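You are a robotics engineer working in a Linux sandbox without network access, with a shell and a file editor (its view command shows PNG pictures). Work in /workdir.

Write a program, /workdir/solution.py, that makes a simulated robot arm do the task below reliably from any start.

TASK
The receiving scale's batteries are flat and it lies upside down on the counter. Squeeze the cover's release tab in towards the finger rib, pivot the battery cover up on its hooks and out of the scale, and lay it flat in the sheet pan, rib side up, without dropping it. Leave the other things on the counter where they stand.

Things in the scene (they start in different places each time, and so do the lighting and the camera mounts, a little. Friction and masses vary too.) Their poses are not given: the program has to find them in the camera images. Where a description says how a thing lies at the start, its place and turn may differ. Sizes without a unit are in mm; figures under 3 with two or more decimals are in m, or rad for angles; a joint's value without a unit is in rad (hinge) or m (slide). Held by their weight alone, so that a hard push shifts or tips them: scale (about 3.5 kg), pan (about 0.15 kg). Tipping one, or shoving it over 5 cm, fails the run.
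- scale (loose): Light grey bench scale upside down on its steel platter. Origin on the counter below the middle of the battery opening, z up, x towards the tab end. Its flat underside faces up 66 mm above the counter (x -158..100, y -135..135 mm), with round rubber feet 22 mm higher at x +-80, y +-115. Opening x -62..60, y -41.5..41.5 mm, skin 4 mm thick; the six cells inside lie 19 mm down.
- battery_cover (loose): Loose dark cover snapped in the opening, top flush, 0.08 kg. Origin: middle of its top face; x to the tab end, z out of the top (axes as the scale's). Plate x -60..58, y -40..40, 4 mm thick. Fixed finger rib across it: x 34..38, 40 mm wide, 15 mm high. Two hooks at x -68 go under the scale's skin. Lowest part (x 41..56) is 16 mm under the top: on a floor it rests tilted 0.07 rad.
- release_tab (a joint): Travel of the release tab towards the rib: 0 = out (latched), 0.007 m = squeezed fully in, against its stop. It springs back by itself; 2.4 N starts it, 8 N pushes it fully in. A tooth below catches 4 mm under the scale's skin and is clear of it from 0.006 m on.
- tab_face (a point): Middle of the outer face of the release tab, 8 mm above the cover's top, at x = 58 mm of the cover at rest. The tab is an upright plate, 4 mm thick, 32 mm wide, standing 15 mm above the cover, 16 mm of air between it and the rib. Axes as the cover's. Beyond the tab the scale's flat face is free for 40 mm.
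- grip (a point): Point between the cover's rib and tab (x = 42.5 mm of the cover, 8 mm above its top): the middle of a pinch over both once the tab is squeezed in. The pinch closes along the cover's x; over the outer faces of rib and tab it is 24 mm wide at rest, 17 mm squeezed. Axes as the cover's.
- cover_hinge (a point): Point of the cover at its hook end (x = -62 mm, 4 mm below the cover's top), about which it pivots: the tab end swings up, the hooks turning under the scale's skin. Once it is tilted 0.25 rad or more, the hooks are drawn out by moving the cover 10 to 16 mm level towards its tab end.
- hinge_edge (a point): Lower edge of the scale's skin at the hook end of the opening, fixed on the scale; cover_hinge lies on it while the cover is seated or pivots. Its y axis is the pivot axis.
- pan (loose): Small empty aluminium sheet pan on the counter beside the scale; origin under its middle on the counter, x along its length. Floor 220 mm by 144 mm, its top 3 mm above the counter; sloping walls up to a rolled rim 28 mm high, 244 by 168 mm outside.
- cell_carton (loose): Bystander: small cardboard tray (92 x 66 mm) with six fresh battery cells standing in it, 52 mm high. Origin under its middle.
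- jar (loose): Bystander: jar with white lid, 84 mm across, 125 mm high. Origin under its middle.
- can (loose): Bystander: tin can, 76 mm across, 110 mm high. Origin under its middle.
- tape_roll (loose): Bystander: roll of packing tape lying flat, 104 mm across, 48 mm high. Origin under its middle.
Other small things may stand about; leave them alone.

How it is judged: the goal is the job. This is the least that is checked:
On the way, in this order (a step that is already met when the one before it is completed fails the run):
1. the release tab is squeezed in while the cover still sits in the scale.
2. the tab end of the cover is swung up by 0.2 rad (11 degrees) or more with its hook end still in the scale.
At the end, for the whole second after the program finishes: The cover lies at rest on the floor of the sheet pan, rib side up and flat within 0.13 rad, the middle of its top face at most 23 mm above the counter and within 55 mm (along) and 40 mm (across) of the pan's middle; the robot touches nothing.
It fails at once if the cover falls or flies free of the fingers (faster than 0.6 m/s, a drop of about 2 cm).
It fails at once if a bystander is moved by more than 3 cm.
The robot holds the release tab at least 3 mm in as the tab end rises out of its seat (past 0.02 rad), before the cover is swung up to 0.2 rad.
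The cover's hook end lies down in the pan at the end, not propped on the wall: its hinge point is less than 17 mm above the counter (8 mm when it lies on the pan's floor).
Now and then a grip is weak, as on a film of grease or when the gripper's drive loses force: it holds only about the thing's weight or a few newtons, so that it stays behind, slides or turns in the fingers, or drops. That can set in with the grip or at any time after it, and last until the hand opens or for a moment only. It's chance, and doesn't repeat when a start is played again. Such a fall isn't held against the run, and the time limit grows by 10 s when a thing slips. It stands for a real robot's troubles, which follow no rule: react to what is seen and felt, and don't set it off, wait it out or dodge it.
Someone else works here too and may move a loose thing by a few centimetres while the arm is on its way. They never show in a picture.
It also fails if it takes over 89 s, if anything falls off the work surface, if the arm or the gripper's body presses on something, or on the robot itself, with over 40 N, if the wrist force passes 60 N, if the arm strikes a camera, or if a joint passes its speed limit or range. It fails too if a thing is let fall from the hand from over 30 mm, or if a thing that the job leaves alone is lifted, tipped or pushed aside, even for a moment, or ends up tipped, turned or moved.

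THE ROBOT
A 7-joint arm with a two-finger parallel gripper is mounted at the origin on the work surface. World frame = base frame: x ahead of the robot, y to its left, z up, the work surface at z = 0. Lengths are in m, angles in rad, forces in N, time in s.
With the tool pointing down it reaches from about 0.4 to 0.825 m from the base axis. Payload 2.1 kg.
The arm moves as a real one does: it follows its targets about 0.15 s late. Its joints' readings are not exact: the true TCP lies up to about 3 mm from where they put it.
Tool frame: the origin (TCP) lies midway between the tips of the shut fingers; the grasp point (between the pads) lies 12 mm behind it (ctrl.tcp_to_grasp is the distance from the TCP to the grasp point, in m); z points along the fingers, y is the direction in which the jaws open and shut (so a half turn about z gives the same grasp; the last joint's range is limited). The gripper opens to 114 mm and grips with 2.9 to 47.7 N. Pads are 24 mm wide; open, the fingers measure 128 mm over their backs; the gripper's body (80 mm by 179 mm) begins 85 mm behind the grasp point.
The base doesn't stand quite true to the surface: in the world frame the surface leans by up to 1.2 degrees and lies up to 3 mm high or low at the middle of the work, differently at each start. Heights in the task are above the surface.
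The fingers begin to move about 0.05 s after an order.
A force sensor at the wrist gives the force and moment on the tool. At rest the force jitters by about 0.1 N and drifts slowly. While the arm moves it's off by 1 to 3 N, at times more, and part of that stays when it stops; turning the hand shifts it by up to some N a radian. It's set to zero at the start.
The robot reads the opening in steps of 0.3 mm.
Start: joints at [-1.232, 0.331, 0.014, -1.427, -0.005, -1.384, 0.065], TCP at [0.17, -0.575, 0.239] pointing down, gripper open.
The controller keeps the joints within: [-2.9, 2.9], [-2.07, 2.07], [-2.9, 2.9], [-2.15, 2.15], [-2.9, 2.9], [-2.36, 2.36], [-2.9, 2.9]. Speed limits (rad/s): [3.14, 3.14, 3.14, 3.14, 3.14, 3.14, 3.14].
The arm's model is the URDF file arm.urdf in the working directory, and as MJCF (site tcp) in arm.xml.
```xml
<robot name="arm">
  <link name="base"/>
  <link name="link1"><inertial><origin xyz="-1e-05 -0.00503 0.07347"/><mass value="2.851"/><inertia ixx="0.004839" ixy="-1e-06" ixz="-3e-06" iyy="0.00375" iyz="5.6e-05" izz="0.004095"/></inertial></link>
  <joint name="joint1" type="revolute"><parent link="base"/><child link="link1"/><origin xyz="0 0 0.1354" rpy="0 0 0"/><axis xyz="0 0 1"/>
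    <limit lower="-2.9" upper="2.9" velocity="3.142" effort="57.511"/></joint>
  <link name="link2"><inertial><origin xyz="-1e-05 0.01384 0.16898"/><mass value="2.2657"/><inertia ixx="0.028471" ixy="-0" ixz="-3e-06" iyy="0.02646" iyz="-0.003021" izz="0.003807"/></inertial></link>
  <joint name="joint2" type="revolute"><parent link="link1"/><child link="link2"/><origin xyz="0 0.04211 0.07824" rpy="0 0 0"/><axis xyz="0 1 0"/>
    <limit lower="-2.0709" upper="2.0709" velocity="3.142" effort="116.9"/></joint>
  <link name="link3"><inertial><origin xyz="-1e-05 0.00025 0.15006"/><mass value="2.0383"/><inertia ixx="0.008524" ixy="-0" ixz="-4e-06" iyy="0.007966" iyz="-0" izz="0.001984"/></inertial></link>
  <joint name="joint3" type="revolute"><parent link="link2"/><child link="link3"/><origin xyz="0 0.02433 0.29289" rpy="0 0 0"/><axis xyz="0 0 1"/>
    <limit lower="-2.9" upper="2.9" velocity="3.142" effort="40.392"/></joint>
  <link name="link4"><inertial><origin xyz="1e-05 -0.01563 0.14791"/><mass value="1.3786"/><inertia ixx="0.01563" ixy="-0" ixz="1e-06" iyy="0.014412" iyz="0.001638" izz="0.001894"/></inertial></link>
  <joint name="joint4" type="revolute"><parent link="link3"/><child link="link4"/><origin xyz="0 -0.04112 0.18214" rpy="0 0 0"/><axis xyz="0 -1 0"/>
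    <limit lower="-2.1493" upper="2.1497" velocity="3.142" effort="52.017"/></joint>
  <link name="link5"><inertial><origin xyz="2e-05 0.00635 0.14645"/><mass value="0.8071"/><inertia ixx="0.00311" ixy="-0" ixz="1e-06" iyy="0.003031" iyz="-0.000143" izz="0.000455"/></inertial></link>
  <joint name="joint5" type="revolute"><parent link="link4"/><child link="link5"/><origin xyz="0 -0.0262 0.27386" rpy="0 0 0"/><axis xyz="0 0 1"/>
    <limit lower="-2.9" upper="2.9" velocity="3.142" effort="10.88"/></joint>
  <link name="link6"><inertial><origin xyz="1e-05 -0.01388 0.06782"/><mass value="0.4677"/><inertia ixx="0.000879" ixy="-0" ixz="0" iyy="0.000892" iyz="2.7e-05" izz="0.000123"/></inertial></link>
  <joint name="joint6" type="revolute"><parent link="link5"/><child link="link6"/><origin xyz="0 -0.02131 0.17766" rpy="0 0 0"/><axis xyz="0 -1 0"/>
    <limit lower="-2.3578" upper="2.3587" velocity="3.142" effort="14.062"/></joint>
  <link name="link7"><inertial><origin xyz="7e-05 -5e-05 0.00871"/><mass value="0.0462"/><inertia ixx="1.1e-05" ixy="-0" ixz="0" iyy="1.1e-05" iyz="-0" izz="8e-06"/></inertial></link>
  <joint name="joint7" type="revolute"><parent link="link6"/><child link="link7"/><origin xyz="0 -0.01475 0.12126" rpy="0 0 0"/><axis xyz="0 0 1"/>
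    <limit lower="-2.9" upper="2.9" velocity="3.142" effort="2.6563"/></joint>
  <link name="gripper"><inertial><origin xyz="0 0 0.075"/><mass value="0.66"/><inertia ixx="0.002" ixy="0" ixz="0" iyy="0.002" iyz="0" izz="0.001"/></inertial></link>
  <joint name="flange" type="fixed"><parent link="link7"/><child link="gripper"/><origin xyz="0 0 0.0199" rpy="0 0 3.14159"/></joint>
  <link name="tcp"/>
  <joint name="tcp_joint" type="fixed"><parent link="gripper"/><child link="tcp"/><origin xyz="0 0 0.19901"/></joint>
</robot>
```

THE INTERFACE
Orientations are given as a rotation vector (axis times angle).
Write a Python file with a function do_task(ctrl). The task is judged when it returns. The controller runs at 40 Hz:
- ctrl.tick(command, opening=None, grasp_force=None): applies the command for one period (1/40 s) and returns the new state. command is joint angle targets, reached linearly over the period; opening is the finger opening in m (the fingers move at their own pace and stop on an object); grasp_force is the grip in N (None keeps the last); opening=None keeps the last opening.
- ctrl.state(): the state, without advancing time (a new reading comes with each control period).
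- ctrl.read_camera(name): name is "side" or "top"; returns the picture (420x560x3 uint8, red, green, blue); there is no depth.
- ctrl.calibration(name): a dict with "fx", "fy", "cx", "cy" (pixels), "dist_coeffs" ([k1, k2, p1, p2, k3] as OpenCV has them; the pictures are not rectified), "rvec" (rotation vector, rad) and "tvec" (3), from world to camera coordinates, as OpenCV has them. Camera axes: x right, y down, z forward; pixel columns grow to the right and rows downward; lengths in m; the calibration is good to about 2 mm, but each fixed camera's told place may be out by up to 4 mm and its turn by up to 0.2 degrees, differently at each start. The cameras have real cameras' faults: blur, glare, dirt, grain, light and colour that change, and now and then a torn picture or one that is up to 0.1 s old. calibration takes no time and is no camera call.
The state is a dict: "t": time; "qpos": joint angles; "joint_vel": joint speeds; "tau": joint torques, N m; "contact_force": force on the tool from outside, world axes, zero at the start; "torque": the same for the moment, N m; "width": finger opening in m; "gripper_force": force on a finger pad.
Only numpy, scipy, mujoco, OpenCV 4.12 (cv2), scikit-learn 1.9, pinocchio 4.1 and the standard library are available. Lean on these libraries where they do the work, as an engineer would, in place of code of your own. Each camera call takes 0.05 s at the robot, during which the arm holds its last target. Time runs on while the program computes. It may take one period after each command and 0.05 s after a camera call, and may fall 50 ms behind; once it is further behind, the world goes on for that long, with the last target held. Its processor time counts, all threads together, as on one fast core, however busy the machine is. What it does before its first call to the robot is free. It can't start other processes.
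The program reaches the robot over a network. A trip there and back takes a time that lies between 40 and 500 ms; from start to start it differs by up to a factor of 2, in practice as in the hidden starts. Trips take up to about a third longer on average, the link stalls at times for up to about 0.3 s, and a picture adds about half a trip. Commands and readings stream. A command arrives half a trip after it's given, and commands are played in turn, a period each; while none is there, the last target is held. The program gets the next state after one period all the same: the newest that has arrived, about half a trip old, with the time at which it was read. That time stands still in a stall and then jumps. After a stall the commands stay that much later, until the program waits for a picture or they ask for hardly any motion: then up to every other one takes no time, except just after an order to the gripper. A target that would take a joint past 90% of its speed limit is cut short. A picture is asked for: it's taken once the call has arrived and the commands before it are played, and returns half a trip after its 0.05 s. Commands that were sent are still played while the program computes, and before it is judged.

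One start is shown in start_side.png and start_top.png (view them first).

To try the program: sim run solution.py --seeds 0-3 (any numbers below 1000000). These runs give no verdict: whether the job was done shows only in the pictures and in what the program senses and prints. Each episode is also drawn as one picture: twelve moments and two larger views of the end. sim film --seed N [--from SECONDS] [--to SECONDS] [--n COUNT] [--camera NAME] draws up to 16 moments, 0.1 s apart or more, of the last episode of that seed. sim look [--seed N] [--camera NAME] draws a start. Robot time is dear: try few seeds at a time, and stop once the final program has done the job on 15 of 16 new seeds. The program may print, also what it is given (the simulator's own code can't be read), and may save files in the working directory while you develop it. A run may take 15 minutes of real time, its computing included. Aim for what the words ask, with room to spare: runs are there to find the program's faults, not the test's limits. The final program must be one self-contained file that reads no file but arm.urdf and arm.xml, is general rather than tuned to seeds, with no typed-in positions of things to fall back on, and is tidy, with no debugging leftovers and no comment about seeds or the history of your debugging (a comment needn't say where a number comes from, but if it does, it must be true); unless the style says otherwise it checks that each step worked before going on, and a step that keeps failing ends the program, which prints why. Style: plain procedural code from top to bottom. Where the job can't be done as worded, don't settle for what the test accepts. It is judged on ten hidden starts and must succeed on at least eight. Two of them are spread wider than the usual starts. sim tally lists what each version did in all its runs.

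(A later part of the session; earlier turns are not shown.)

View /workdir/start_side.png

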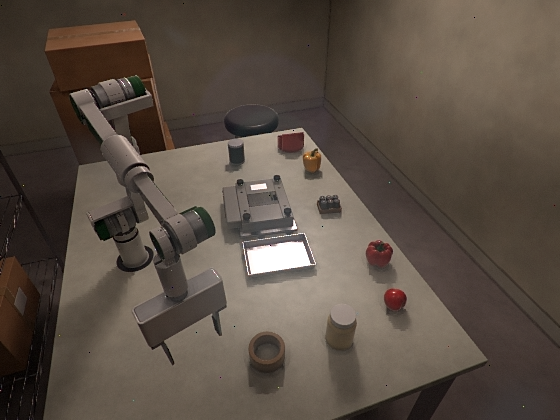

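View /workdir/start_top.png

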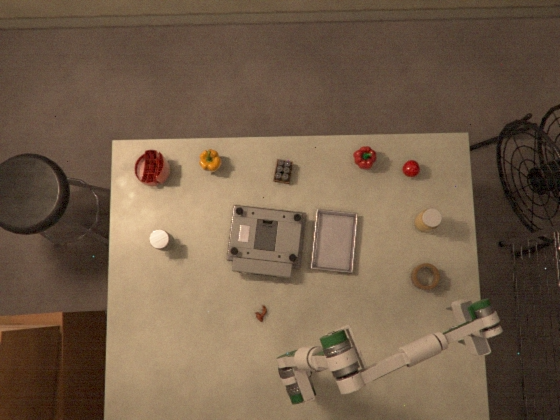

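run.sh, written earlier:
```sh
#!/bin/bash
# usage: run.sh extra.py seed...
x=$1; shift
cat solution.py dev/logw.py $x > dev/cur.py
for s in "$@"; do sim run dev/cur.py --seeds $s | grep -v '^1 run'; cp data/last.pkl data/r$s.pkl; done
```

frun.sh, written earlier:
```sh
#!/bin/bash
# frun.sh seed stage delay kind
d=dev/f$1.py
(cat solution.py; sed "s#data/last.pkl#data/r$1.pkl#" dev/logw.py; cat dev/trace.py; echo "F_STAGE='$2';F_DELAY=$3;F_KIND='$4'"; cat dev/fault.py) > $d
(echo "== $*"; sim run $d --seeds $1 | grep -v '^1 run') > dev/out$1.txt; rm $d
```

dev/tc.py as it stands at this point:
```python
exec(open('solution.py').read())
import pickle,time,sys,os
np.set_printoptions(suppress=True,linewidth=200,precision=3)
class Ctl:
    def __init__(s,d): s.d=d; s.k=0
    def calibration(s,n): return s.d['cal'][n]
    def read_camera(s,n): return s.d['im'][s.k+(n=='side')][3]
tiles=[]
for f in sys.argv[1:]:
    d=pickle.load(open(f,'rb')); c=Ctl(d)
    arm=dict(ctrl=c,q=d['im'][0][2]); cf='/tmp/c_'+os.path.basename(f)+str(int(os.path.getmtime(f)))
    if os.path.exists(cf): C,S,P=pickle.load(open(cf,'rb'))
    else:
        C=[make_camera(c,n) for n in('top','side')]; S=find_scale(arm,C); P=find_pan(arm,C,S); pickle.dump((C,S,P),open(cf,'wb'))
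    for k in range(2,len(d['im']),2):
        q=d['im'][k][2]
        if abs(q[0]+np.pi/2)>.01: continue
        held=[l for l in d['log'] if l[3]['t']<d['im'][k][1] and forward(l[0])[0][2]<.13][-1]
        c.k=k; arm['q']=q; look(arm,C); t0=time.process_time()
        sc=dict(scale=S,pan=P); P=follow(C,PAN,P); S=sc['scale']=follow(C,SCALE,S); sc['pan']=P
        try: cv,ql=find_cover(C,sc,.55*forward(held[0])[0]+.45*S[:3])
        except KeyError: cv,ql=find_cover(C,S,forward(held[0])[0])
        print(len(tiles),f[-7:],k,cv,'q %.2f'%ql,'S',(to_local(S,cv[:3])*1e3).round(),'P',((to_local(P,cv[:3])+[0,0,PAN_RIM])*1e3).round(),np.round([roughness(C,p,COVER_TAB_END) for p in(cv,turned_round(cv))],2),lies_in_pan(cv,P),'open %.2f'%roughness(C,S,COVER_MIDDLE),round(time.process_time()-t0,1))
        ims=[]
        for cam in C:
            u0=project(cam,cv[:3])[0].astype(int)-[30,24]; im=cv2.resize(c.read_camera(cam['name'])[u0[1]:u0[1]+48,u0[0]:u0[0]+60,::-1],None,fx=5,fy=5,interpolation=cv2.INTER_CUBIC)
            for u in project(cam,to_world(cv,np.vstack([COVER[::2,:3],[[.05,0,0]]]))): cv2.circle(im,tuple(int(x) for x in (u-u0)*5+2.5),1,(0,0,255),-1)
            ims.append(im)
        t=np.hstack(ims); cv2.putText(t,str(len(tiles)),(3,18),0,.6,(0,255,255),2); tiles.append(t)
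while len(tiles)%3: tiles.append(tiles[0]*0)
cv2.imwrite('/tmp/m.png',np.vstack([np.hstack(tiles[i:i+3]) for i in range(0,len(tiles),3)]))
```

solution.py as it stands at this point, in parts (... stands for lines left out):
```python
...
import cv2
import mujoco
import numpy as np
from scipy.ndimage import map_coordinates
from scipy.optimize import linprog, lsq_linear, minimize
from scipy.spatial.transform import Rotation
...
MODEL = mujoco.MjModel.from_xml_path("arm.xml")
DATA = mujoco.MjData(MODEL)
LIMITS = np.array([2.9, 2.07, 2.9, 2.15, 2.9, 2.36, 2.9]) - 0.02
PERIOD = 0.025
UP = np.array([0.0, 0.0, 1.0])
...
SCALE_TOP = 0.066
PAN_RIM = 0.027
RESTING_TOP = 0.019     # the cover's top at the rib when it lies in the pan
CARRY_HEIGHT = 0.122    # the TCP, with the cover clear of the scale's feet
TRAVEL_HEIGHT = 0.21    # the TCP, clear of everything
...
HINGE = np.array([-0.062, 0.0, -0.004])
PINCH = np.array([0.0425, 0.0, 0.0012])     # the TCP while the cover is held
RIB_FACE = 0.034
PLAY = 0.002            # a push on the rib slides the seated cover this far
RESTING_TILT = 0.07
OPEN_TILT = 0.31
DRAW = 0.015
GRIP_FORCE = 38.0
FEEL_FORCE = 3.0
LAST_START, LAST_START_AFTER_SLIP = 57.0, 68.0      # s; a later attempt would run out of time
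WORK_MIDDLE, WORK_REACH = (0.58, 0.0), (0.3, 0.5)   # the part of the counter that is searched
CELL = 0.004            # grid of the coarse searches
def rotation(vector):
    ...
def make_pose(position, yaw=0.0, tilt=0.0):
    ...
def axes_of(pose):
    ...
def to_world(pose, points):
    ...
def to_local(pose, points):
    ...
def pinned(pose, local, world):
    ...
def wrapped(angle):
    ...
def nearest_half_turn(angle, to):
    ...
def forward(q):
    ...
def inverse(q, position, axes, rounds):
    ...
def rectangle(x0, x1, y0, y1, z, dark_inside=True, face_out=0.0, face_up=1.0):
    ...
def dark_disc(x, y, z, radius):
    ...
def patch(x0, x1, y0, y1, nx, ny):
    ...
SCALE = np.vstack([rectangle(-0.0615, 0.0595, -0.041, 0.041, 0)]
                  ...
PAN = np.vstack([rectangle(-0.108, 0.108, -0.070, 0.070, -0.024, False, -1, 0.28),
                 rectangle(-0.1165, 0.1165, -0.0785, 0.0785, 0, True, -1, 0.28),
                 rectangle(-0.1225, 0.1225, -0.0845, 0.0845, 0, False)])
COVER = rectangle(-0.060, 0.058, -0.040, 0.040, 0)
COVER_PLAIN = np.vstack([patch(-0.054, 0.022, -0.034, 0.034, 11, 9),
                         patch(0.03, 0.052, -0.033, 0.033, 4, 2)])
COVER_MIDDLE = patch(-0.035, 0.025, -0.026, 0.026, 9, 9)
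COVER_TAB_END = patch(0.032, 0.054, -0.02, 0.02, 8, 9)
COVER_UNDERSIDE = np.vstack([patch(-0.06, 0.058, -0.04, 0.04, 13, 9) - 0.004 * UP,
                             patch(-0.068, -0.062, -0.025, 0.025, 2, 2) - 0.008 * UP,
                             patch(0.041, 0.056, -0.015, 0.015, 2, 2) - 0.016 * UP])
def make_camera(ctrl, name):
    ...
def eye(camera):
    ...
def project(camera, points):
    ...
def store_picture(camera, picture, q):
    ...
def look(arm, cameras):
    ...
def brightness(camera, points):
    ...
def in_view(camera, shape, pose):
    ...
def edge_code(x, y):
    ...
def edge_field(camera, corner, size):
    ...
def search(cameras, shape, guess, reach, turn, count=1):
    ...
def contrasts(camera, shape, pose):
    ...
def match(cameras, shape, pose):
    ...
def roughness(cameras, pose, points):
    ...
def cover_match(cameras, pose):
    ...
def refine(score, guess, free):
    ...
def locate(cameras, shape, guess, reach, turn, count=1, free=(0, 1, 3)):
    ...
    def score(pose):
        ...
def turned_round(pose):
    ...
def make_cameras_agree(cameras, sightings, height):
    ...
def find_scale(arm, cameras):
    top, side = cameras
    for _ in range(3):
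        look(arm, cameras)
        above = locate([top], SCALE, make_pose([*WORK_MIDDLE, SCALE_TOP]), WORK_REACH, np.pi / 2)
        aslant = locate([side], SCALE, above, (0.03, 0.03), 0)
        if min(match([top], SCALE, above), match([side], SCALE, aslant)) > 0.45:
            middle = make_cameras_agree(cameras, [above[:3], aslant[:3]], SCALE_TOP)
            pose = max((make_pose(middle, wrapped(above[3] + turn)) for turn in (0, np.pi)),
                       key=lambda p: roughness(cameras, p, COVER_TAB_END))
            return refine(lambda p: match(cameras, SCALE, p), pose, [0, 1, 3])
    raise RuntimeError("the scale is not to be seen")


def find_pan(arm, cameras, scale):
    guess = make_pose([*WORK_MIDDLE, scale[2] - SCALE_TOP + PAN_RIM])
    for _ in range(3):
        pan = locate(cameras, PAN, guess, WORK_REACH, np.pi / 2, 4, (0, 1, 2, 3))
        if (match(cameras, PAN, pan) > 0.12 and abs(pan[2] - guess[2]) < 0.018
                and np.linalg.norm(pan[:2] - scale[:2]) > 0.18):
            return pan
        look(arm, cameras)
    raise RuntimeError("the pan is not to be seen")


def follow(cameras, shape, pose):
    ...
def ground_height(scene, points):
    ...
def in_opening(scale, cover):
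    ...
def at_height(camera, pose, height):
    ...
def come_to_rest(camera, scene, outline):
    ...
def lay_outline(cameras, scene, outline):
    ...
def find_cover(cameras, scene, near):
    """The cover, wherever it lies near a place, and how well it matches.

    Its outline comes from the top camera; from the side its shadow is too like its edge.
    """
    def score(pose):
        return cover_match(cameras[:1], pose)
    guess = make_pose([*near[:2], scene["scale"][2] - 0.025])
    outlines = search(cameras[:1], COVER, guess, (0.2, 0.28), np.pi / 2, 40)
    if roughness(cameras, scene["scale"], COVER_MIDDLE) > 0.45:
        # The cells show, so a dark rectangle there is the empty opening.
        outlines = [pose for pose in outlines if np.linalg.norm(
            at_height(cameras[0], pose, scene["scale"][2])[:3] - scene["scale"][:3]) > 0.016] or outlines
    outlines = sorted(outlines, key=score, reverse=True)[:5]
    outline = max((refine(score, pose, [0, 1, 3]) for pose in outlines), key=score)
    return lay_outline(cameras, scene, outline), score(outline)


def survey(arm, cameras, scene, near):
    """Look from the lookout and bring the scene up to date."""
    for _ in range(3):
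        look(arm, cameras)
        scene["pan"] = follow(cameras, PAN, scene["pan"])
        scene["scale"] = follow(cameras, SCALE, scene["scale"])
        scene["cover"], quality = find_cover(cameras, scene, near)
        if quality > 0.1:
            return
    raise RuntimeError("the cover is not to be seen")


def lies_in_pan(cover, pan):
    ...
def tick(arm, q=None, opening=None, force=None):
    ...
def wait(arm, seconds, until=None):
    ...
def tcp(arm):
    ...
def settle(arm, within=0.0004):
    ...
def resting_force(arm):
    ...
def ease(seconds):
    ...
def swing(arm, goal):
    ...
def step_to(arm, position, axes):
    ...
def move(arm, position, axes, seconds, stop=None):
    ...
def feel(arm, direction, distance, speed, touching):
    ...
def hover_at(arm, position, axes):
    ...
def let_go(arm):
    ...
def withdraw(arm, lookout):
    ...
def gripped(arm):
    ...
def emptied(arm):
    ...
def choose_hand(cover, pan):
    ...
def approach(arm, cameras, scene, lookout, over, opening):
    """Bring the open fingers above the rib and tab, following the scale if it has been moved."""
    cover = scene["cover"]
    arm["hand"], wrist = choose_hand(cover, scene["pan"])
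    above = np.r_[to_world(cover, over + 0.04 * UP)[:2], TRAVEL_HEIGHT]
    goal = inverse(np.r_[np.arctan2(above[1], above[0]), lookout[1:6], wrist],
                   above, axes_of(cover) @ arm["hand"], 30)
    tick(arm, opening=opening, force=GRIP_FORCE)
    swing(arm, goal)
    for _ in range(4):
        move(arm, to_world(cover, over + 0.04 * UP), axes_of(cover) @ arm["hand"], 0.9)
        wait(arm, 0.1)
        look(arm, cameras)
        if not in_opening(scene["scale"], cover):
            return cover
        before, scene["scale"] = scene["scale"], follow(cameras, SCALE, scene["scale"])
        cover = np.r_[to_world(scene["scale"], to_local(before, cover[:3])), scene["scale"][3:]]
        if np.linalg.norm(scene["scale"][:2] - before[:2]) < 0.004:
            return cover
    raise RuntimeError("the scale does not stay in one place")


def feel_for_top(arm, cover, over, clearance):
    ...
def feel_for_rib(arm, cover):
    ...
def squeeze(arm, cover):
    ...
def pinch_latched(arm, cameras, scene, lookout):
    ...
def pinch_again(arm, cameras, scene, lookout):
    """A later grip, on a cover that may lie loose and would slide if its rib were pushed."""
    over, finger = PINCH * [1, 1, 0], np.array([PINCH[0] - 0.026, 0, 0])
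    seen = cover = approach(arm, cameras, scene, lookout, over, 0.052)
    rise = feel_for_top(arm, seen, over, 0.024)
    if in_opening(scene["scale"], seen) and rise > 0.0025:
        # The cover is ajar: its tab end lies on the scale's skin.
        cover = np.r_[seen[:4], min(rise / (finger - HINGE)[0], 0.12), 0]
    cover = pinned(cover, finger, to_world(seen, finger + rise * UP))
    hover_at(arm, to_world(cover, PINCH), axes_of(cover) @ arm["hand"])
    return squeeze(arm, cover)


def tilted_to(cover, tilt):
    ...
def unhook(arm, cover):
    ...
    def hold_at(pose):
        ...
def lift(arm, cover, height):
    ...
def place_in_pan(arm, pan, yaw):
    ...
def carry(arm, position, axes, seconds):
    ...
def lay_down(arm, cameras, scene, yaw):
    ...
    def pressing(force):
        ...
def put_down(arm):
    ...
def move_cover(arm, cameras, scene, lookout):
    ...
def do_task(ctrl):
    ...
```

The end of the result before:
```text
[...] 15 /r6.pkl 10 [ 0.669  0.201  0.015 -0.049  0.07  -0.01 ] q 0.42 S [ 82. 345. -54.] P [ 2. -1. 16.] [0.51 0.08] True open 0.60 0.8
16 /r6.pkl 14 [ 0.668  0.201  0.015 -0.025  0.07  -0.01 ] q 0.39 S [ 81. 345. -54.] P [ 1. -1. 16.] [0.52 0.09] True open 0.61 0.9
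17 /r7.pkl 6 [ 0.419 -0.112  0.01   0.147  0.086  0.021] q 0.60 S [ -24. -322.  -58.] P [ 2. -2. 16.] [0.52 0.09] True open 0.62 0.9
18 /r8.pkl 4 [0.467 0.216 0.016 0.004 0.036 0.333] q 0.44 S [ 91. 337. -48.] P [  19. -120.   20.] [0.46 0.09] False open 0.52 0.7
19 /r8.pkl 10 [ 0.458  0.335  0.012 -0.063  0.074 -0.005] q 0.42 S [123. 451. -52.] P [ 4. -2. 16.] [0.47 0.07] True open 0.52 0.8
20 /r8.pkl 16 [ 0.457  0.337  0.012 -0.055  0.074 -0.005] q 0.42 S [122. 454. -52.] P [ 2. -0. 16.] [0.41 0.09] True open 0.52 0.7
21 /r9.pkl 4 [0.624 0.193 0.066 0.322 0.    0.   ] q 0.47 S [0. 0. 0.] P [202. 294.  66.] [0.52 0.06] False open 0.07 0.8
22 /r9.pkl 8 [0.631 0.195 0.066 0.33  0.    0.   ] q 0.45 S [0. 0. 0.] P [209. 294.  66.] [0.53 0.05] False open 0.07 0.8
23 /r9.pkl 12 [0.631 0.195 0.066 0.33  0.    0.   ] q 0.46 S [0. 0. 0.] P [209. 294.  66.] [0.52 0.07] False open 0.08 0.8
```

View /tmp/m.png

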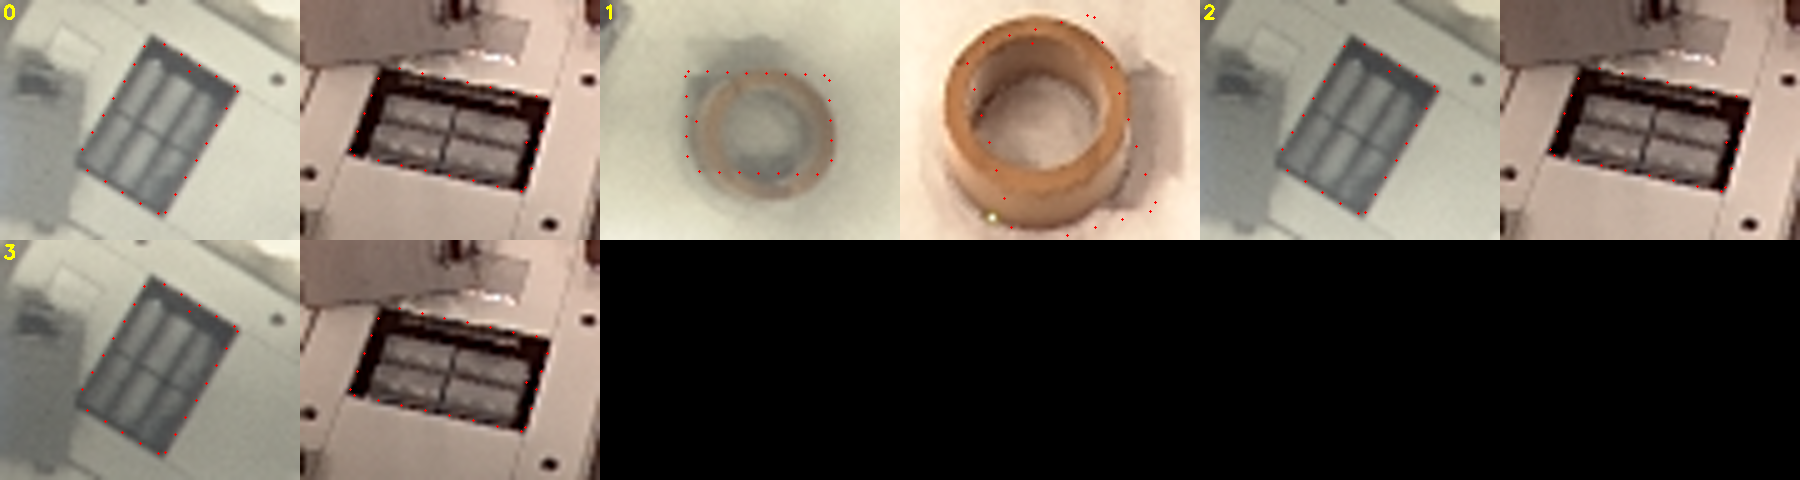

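```bash
cd /workdir; sed -i 's/COVER_MIDDLE) > 0.45/COVER_MIDDLE) > 0.27/' solution.py; cat > dev/t11.py <<'E'
exec(open('dev/tc.py').read().split('tiles=[]')[0])
f='data/keep/r11.pkl'
d=pickle.load(open(f,'rb')); c=Ctl(d); C,S,P=pickle.load(open('/tmp/c_'+os.path.basename(f)+str(int(os.path.getmtime(f))),'rb'))
c.k=4; look(dict(ctrl=c,q=d['im'][4][2]),C)
o=search(C[:1],COVER,make_pose([.5,-.2,.04]),(.2,.28),np.pi/2,40)
for p in o[:40]:
    r=refine(lambda p:cover_match(C[:1],p),p,[0,1,3]); print(p[:4],r[:4],np.round([match(C[:1],COVER,r),roughness(C[:1],r,COVER_PLAIN)],2))
ims=[]
for cam in C:
    u0=project(cam,S[:3])[0].astype(int)-[70,60]; ims.append(cv2.resize(c.read_camera(cam['name'])[u0[1]:u0[1]+120,u0[0]:u0[0]+140,::-1],None,fx=5,fy=5,interpolation=cv2.INTER_CUBIC))
cv2.imwrite('/tmp/m.png',np.hstack(ims))
E
python dev/t11.py
```

View /tmp/m.png

```text
[ 0.464 -0.312  0.04  -0.571] [ 0.466 -0.313  0.04  -0.572] [0.81 0.3 ]
[ 0.476 -0.316  0.04  -0.5  ] [ 0.465 -0.313  0.04  -0.573] [0.81 0.3 ]
[ 0.456 -0.332  0.04  -0.5  ] [ 0.465 -0.313  0.04  -0.572] [0.81 0.3 ]
[ 0.452 -0.308  0.04  -0.5  ] [ 0.466 -0.314  0.04  -0.555] [0.81 0.3 ]
[ 0.604 -0.264  0.04   1.142] [ 0.608 -0.265  0.04   1.169] [0.19 0.46]
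[ 0.444 -0.2    0.04   0.071] [ 0.448 -0.211  0.04  -0.109] [0.24 0.1 ]
[ 0.464 -0.32   0.04  -0.286] [ 0.465 -0.313  0.04  -0.572] [0.81 0.3 ]
[ 0.544 -0.348  0.04   1.   ] [ 0.546 -0.353  0.04   1.004] [0.2  0.42]
[ 0.464 -0.18   0.04  -0.5  ] [ 0.461 -0.176  0.04  -0.508] [0.23 0.21]
[ 0.476 -0.184  0.04  -0.5  ] [ 0.476 -0.184  0.04  -0.535] [0.25 0.21]
[ 0.532 -0.368  0.04   1.071] [ 0.535 -0.371  0.04   1.075] [0.22 0.41]
[ 0.452 -0.22   0.04  -0.5  ] [ 0.452 -0.221  0.04  -0.499] [0.22 0.15]
[ 0.432 -0.184  0.04   1.214] [ 0.435 -0.186  0.04   1.239] [0.21 0.14]
[ 0.588 -0.24   0.04  -0.5  ] [ 0.578 -0.225  0.04  -0.614] [0.2  0.41]
[ 0.476 -0.34   0.04   1.   ] [ 0.472 -0.336  0.04   0.976] [0.38 0.57]
[ 0.364 -0.352  0.04   1.071] [ 0.366 -0.352  0.04   1.056] [0.19 0.29]
[ 0.46  -0.324  0.04  -0.785] [ 0.466 -0.313  0.04  -0.574] [0.81 0.3 ]
[ 0.576 -0.24   0.04  -0.428] [ 0.565 -0.27   0.04  -0.17 ] [0.2  0.27]
[ 0.488 -0.328  0.04  -0.5  ] [ 0.465 -0.313  0.04  -0.573] [0.81 0.3 ]
[ 0.512 -0.34   0.04  -0.5  ] [ 0.465 -0.313  0.04  -0.574] [0.81 0.3 ]
[ 0.6   -0.236  0.04  -0.357] [ 0.6   -0.235  0.04  -0.388] [0.22 0.53]
[ 0.428 -0.292  0.04  -0.5  ] [ 0.466 -0.313  0.04  -0.572] [0.81 0.3 ]
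[ 0.592 -0.272  0.04   1.   ] [ 0.593 -0.28   0.04   1.01 ] [0.18 0.42]
[ 0.488 -0.196  0.04   1.285] [ 0.483 -0.196  0.04   1.291] [0.2  0.23]
[ 0.464 -0.308  0.04  -0.286] [ 0.465 -0.313  0.04  -0.573] [0.81 0.3 ]
[ 0.48  -0.212  0.04   1.071] [ 0.482 -0.209  0.04   1.009] [0.22 0.25]
[ 0.608 -0.276  0.04   1.357] [ 0.61  -0.273  0.04   1.334] [0.18 0.5 ]
[ 0.584 -0.252  0.04   1.499] [ 0.547 -0.244  0.04   1.593] [0.15 0.25]
[ 0.6   -0.26   0.04   0.857] [ 0.6   -0.265  0.04   0.998] [0.23 0.47]
[ 0.584 -0.256  0.04   1.071] [ 0.551 -0.25   0.04   1.01 ] [0.19 0.19]
[ 0.448 -0.204  0.04  -0.214] [ 0.448 -0.211  0.04  -0.162] [0.23 0.1 ]
[ 0.552 -0.336  0.04   1.   ] [ 0.557 -0.337  0.04   0.992] [0.15 0.37]
[ 0.656 -0.48   0.04  -0.643] [ 0.691 -0.508  0.04  -0.71 ] [0.18 0.25]
[ 0.592 -0.228  0.04  -0.643] [ 0.595 -0.227  0.04  -0.612] [0.21 0.49]
[ 0.524 -0.348  0.04  -0.5  ] [ 0.468 -0.309  0.04  -0.239] [0.3  0.33]
[ 0.468 -0.312  0.04  -0.857] [ 0.466 -0.313  0.04  -0.571] [0.81 0.3 ]
[ 0.576 -0.268  0.04   1.071] [ 0.551 -0.25   0.04   0.994] [0.19 0.19]
[ 0.44  -0.216  0.04  -0.5  ] [ 0.444 -0.217  0.04  -0.476] [0.23 0.15]
[ 0.576 -0.228  0.04  -0.286] [ 0.567 -0.225  0.04  -0.235] [0.24 0.48]
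[ 0.58  -0.224  0.04  -0.643] [ 0.578 -0.225  0.04  -0.615] [0.2  0.41]
```

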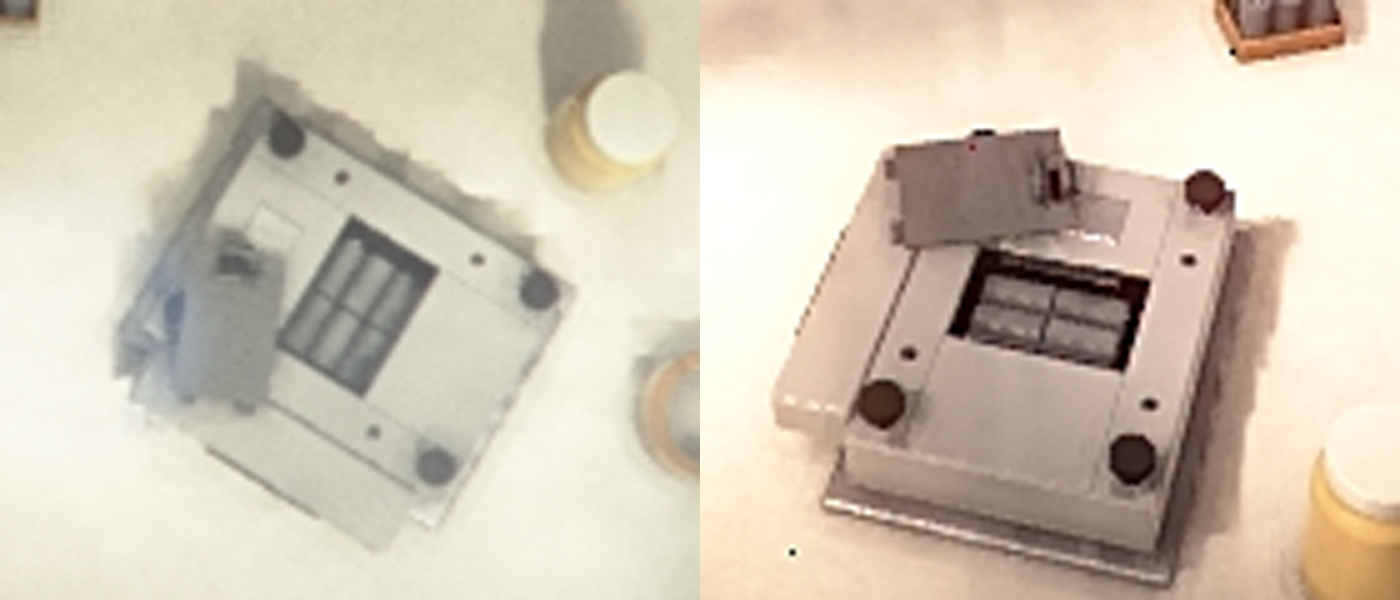

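```bash
cd /workdir; python - <<'E'
s=open('solution.py').read()
def rep(a,b):
    global s
    assert s.count(a)==1,a
    s=s.replace(a,b)
rep('''    outlines = sorted(outlines, key=score, reverse=True)[:5]
    outline = max((refine(score, pose, [0, 1, 3]) for pose in outlines), key=score)
    return lay_outline(cameras, scene, outline), score(outline)
''','''    found = []
    for pose in sorted(outlines, key=score, reverse=True)[:5]:
        outline = refine(score, pose, [0, 1, 3])
        cover = lay_outline(cameras, scene, outline)
        from_side = refine(lambda p: cover_match(cameras[1:], p), cover, [0, 1, 3])
        found.append((cover, score(outline) + 0.5 * cover_match(cameras[1:], from_side)))
    print(np.round([f[1] for f in found],2))
    return max(found, key=lambda candidate: candidate[1])
''')
open('solution.py','w').write(s)
E
sed -i 's/.55\*forward(held\[0\])\[0\]+.45\*S\[:3\]/.6*forward(held[0])[0]+.4*S[:3]/' dev/tc.py; python dev/tc.py data/keep/*.pkl; sed -i '/print(np.round(\[f\[1\]/d' solution.py
```

View /tmp/m.png

```text
[0.44 0.44 0.44 0.44 0.44]
0 /r0.pkl 6 [0.578 0.215 0.02  0.109 0.075 0.011] q 0.44 S [-249.  440.  -44.] P [ 4. -7. 16.] [0.32 0.06] True open 0.62 1.2
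[0.62 0.62 0.62 0.62 0.62]
1 /r1.pkl 6 [ 0.411 -0.171  0.012 -0.028  0.073  0.   ] q 0.62 S [-352. -283.  -50.] P [-1.  0. 16.] [0.61 0.07] True open 0.69 1.1
[0.45 0.36 0.27 0.45 0.45]
2 r10.pkl 4 [ 0.526 -0.339  0.067 -0.426  0.     0.   ] q 0.45 S [15. -0.  0.] P [  -3. -510.   61.] [0.65 0.07] False open 0.05 1.0
[0.46 0.46 0.46 0.46 0.46]
3 r10.pkl 10 [0.467 0.162 0.022 0.137 0.074 0.01 ] q 0.46 S [-246.  432.  -45.] P [ 3. -5. 16.] [0.47 0.06] True open 0.59 1.3
[ 0.25  0.    0.16 -0.07 -0.68]
4 r11.pkl 4 [ 0.444 -0.206  0.084 -0.105  0.05   0.263] q 0.25 S [-71.  77.  17.] P [ 121. -551.   87.] [0.48 0.06] False open 0.40 1.3
[-0.18 -0.3  -0.   -0.3  -0.08]
5 r11.pkl 8 [ 0.439 -0.212  0.083 -0.488  0.055  0.227] q -0.00 S [-73.  70.  17.] P [ 117. -558.   86.] [0.33 0.15] False open 0.45 1.3
[-0.21 -0.5  -0.49 -0.48 -0.53]
6 r11.pkl 12 [ 0.43  -0.182  0.087  1.25   0.011 -0.417] q -0.21 S [-97.  90.  21.] P [ 103. -529.   90.] [0.11 0.08] False open 0.42 1.2
[-0.01  0.13 -0.1  -0.31 -0.02]
7 r11.pkl 16 [ 0.443 -0.198  0.085  0.014  0.04   0.317] q 0.13 S [-77.  83.  19.] P [ 118. -544.   88.] [0.36 0.11] False open 0.42 1.1
[0.49 0.5  0.5  0.56 0.5 ]
8 r12.pkl 4 [ 0.574  0.087  0.066 -0.379  0.     0.   ] q 0.56 S [7. 0. 0.] P [128. 266.  68.] [0.58 0.06] False open 0.07 0.9
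[0.9 0.9 0.9 0.9 0.9]
9 r12.pkl 10 [ 0.412 -0.155  0.014 -0.13   0.077  0.007] q 0.90 S [ -53. -285.  -52.] P [ 4.  3. 16.] [0.48 0.07] True open 0.64 1.4
[0.67 0.68 0.54 0.08 0.68]
10 /r3.pkl 8 [ 0.529 -0.178  0.014 -0.135  0.074 -0.001] q 0.68 S [  76. -432.  -50.] P [ 4.  1. 16.] [0.54 0.07] True open 0.67 1.2
[0.54 0.53 0.54 0.54 0.54]
11 /r4.pkl 6 [ 0.598  0.136  0.015 -0.134  0.074 -0.004] q 0.54 S [-173.  393.  -52.] P [ 3. -2. 16.] [0.55 0.09] True open 0.57 1.1
[ 0.66  0.66  0.66 -0.05  0.66]
12 /r5.pkl 4 [ 0.463  0.288  0.068 -0.258  0.     0.   ] q 0.66 S [0. 0. 0.] P [-122.  394.   76.] [0.57 0.04] False open 0.07 0.9
[0.43 0.42 0.43 0.42 0.42]
13 /r5.pkl 10 [ 0.518 -0.126  0.009 -0.183  0.067  0.022] q 0.43 S [ 159. -386.  -60.] P [ 8. -3. 16.] [0.44 0.06] True open 0.64 1.1
[0.31 0.19 0.31 0.31 0.31]
14 /r6.pkl 4 [ 0.537 -0.129  0.068 -0.148  0.     0.   ] q 0.31 S [0. 0. 0.] P [-106. -339.   70.] [0.4  0.38] False open 0.11 0.8
[0.49 0.49 0.49 0.49 0.48]
15 /r6.pkl 10 [ 0.669  0.201  0.015 -0.049  0.07  -0.01 ] q 0.49 S [ 82. 345. -54.] P [ 2. -1. 16.] [0.51 0.08] True open 0.60 1.3
[0.44 0.45 0.45 0.45 0.45]
16 /r6.pkl 14 [ 0.668  0.201  0.015 -0.024  0.07  -0.01 ] q 0.45 S [ 81. 345. -54.] P [ 1. -1. 16.] [0.52 0.09] True open 0.61 1.4
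[0.75 0.75 0.75 0.75 0.1 ]
17 /r7.pkl 6 [ 0.419 -0.112  0.01   0.148  0.086  0.021] q 0.75 S [ -24. -322.  -58.] P [ 2. -2. 16.] [0.52 0.09] True open 0.62 1.1
[0.74 0.74 0.74 0.34 0.32]
18 /r8.pkl 4 [0.467 0.216 0.016 0.002 0.036 0.333] q 0.74 S [ 91. 337. -48.] P [  20. -120.   20.] [0.47 0.09] False open 0.52 1.2
[0.6 0.6 0.6 0.6 0.6]
19 /r8.pkl 10 [ 0.458  0.335  0.012 -0.063  0.074 -0.005] q 0.60 S [123. 451. -52.] P [ 4. -2. 16.] [0.47 0.07] True open 0.52 1.2
[0.6 0.6 0.6 0.6 0.6]
20 /r8.pkl 16 [ 0.457  0.337  0.012 -0.055  0.074 -0.005] q 0.60 S [122. 454. -52.] P [ 2. -0. 16.] [0.41 0.09] True open 0.52 1.2
[0.66 0.66 0.66 0.66 0.66]
21 /r9.pkl 4 [0.624 0.193 0.066 0.322 0.    0.   ] q 0.66 S [0. 0. 0.] P [202. 294.  66.] [0.52 0.06] False open 0.07 0.9
[0.64 0.64 0.64 0.64 0.64]
22 /r9.pkl 8 [0.631 0.195 0.066 0.33  0.    0.   ] q 0.64 S [0. 0. 0.] P [209. 294.  66.] [0.53 0.05] False open 0.07 0.9
[0.65 0.65 0.65 0.65 0.65]
23 /r9.pkl 12 [0.631 0.195 0.066 0.33  0.    0.   ] q 0.65 S [0. 0. 0.] P [209. 294.  66.] [0.52 0.07] False open 0.08 0.9
```

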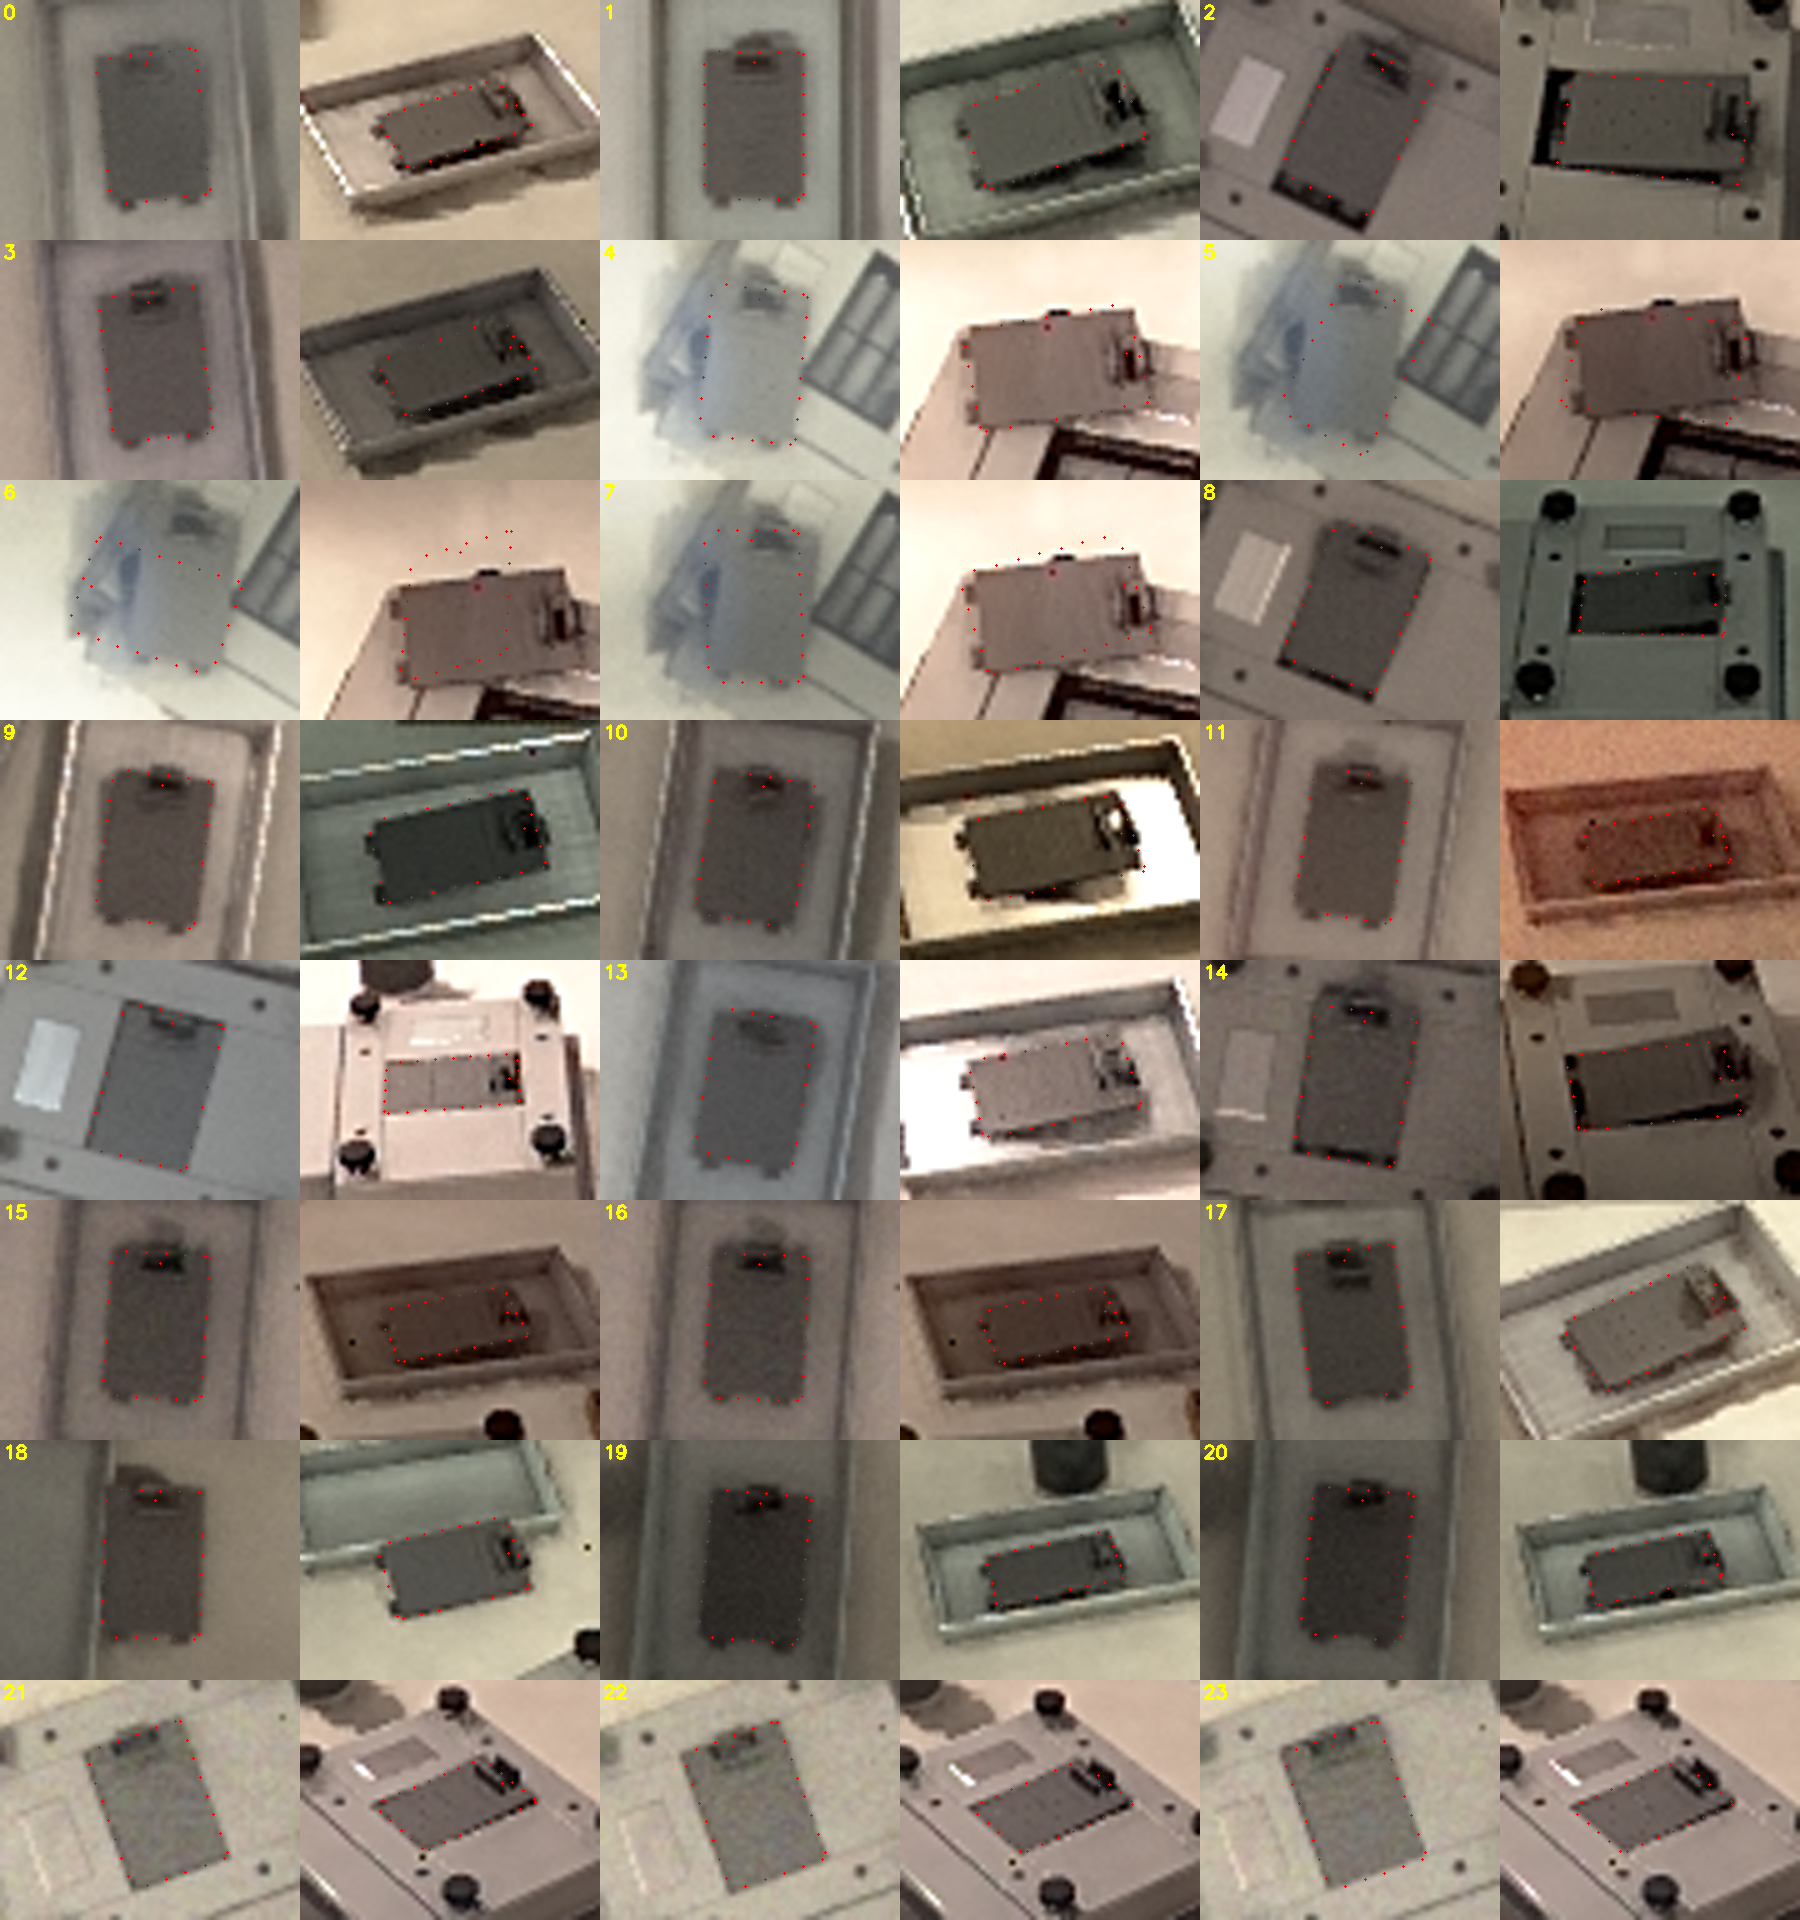

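```bash
cd /workdir; python - <<'E'
s=open('solution.py').read()
def rep(a,b):
    global s
    assert s.count(a)==1,a
    s=s.replace(a,b)
rep('''    over, finger = PINCH * [1, 1, 0], np.array([PINCH[0] - 0.026, 0, 0])
    seen = cover = approach(arm, cameras, scene, lookout, over, 0.052)
''','''    # Outside the opening the fingers open less, to keep clear of what the cover lies against.
    in_scale = in_opening(scene["scale"], scene["cover"])
    ahead, opening = (0.049, 0.064) if in_scale else (0.046, 0.048)
    over, finger = np.array([ahead, 0, 0]), np.array([ahead - opening / 2, 0, 0])
    seen = cover = approach(arm, cameras, scene, lookout, over, opening)
''')
rep('''    if in_opening(scene["scale"], seen) and rise''','''    if in_scale and rise''')
rep('''    for _ in range(3):
        look(arm, cameras)
        scene["pan"]''','''    for _ in range(4):
        look(arm, cameras)
        scene["pan"]''')
rep("quality > 0.1","quality > 0.15")
open('solution.py','w').write(s)
E
(dev/frun.sh 9 unhook 1.9 drop & dev/frun.sh 11 lay_down 0.6 drop & dev/frun.sh 13 unhook 2.8 weak & dev/frun.sh 14 lay_down 1.55 drop & wait); cat dev/out{9,11,13,14}.txt
```

```text
== 9 unhook 1.9 drop
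seed 9: ran (54.78 s, 2.81 s of it while the program computed)
  peaks (forces smoothed over 0.04 s; joint_speed as a share of its limit): {'wrist_N': 13.32, 'joint_speed': 0.46}; upsets: ['pan was moved 22 mm at 40.3 s']
  printed:
      find_scale 0.9 [0.616 0.192 0.066 0.341]
      find_pan 0.9 [ 0.473 -0.13   0.027  0.165]
      feel_for_top 10.9 -2.0
      feel_for_rib 13.5 ('corr mm', array([1.4, 0. , 0. ]))
      squeeze 16.0 (array([ 0.7, -0. , -0.3]), 0.016499999999999997)
      FAULT drop 17.8917
    18.7 s: the grip gave way at the scale
      survey 22.1 (np.True_, 'cover', array([0.617, 0.192, 0.064, 0.341, 0.   , 0.   ]), 'in pan', array([0.194, 0.293, 0.066]), np.float32(0.32))
      feel_for_top 30.9 7.1
      squeeze 33.6 (array([-0.9, -0.1, -0.4]), 0.016499999999999997)
      unhook 37.4 
      lay_down 48.2 (array([ 0.456, -0.14 ,  0.025,  0.159]), np.float64(0.0277))
      survey 51.9 (np.False_, 'cover', array([ 0.458, -0.142,  0.014,  0.166,  0.074,  0.   ]), 'in pan', array([ 0.001, -0.002,  0.016]), np.float32(0.15))
    Done: the cover lies in the pan.
seed 9 drawn, picture: /workdir/pics/film_38_9.png
== 11 lay_down 0.6 drop
seed 11: ran (54.92 s, 4.31 s of it while the program computed)
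  peaks (forces smoothed over 0.04 s; joint_speed as a share of its limit): {'wrist_N': 7.34, 'joint_speed': 0.47}
  printed:
      find_scale 0.8 [ 0.463 -0.31   0.067 -0.564]
      find_pan 0.8 [ 0.405  0.357  0.024 -0.147]
      feel_for_top 9.6 -0.1
      feel_for_rib 12.0 ('corr mm', array([3.7, 0. , 0. ]))
      squeeze 13.6 (array([-1.4,  0.2, -0.2]), 0.016499999999999997)
      unhook 17.3 
      FAULT drop 19.4167
    20.2 s: the cover slipped out of the fingers
      survey 23.3 (np.False_, 'cover', array([ 0.445, -0.207,  0.084, -0.121,  0.051,  0.253]), 'in pan', array([ 0.118, -0.55 ,  0.087]), np.float32(0.18))
      feel_for_top 34.3 -0.4
      squeeze 36.6 (array([ 0. ,  0.1, -0. ]), 0.016499999999999997)
      lay_down 46.8 (array([ 0.409,  0.355,  0.024, -0.147]), np.float64(0.0197))
      survey 51.2 (np.False_, 'cover', array([ 0.41 ,  0.347,  0.013, -0.099,  0.074, -0.005]), 'in pan', array([ 0.003, -0.008,  0.016]), np.float32(0.15))
    Done: the cover lies in the pan.
seed 11 drawn, picture: /workdir/pics/film_37_11.png
== 13 unhook 2.8 weak
seed 13: ran (58.27 s, 3.1 s of it while the program computed)
  peaks (forces smoothed over 0.04 s; joint_speed as a share of its limit): {'wrist_N': 15.69, 'joint_speed': 0.45}; upsets: ['pan was moved 32 mm at 4.2 s']
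  printed:
      find_scale 0.8 [ 0.491  0.159  0.067 -0.287]
      find_pan 0.8 [ 0.519 -0.293  0.023 -0.201]
      feel_for_top 9.9 2.0
      feel_for_rib 12.1 ('corr mm', array([ 2.6, -0. ,  0. ]))
      squeeze 13.8 (array([0.4, 0.5, 0. ]), 0.016499999999999997)
      FAULT weak 16.575
    19.3 s: the grip gave way at the scale
      survey 26.9 (np.True_, 'cover', array([ 0.493,  0.159,  0.069, -0.287,  0.   ,  0.   ]), 'in pan', array([-0.107,  0.467,  0.07 ]), np.float32(0.28))
      feel_for_top 35.5 4.9
      squeeze 38.0 (array([ 0.4, -0.8, -0.3]), 0.016499999999999997)
      unhook 41.7 
      lay_down 51.6 (array([ 0.504, -0.32 ,  0.025, -0.203]), np.float64(0.0218))
      survey 55.7 (np.False_, 'cover', array([ 0.507, -0.321,  0.014, -0.194,  0.072,  0.008]), 'in pan', array([0.003, 0.   , 0.016]), np.float32(0.21))
    Done: the cover lies in the pan.
seed 13 drawn, picture: /workdir/pics/film_39_13.png
== 14 lay_down 1.55 drop
seed 14: ran (27.44 s, 1.86 s of it while the program computed)
  peaks (forces smoothed over 0.04 s; joint_speed as a share of its limit): {'wrist_N': 5.65, 'joint_speed': 0.46}
  printed:
      find_scale 0.9 [0.498 0.291 0.063 0.435]
      find_pan 0.9 [ 0.635 -0.181  0.029  0.087]
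      feel_for_top 10.1 1.0
      feel_for_rib 12.6 ('corr mm', array([ 3.5, -0. ,  0. ]))
      squeeze 14.3 (array([-1.2, -0.3, -0.2]), 0.016499999999999997)
      unhook 18.1 
      FAULT drop 21.15
    21.9 s: the cover slipped out of the fingers
      survey 24.9 (np.False_, 'cover', array([ 0.623, -0.163,  0.018, -0.103,  0.077, -0.008]), 'in pan', array([-0.014,  0.018,  0.016]), np.float32(0.4))
    Done: the cover lies in the pan.
seed 14 drawn, picture: /workdir/pics/film_36_14.png
```

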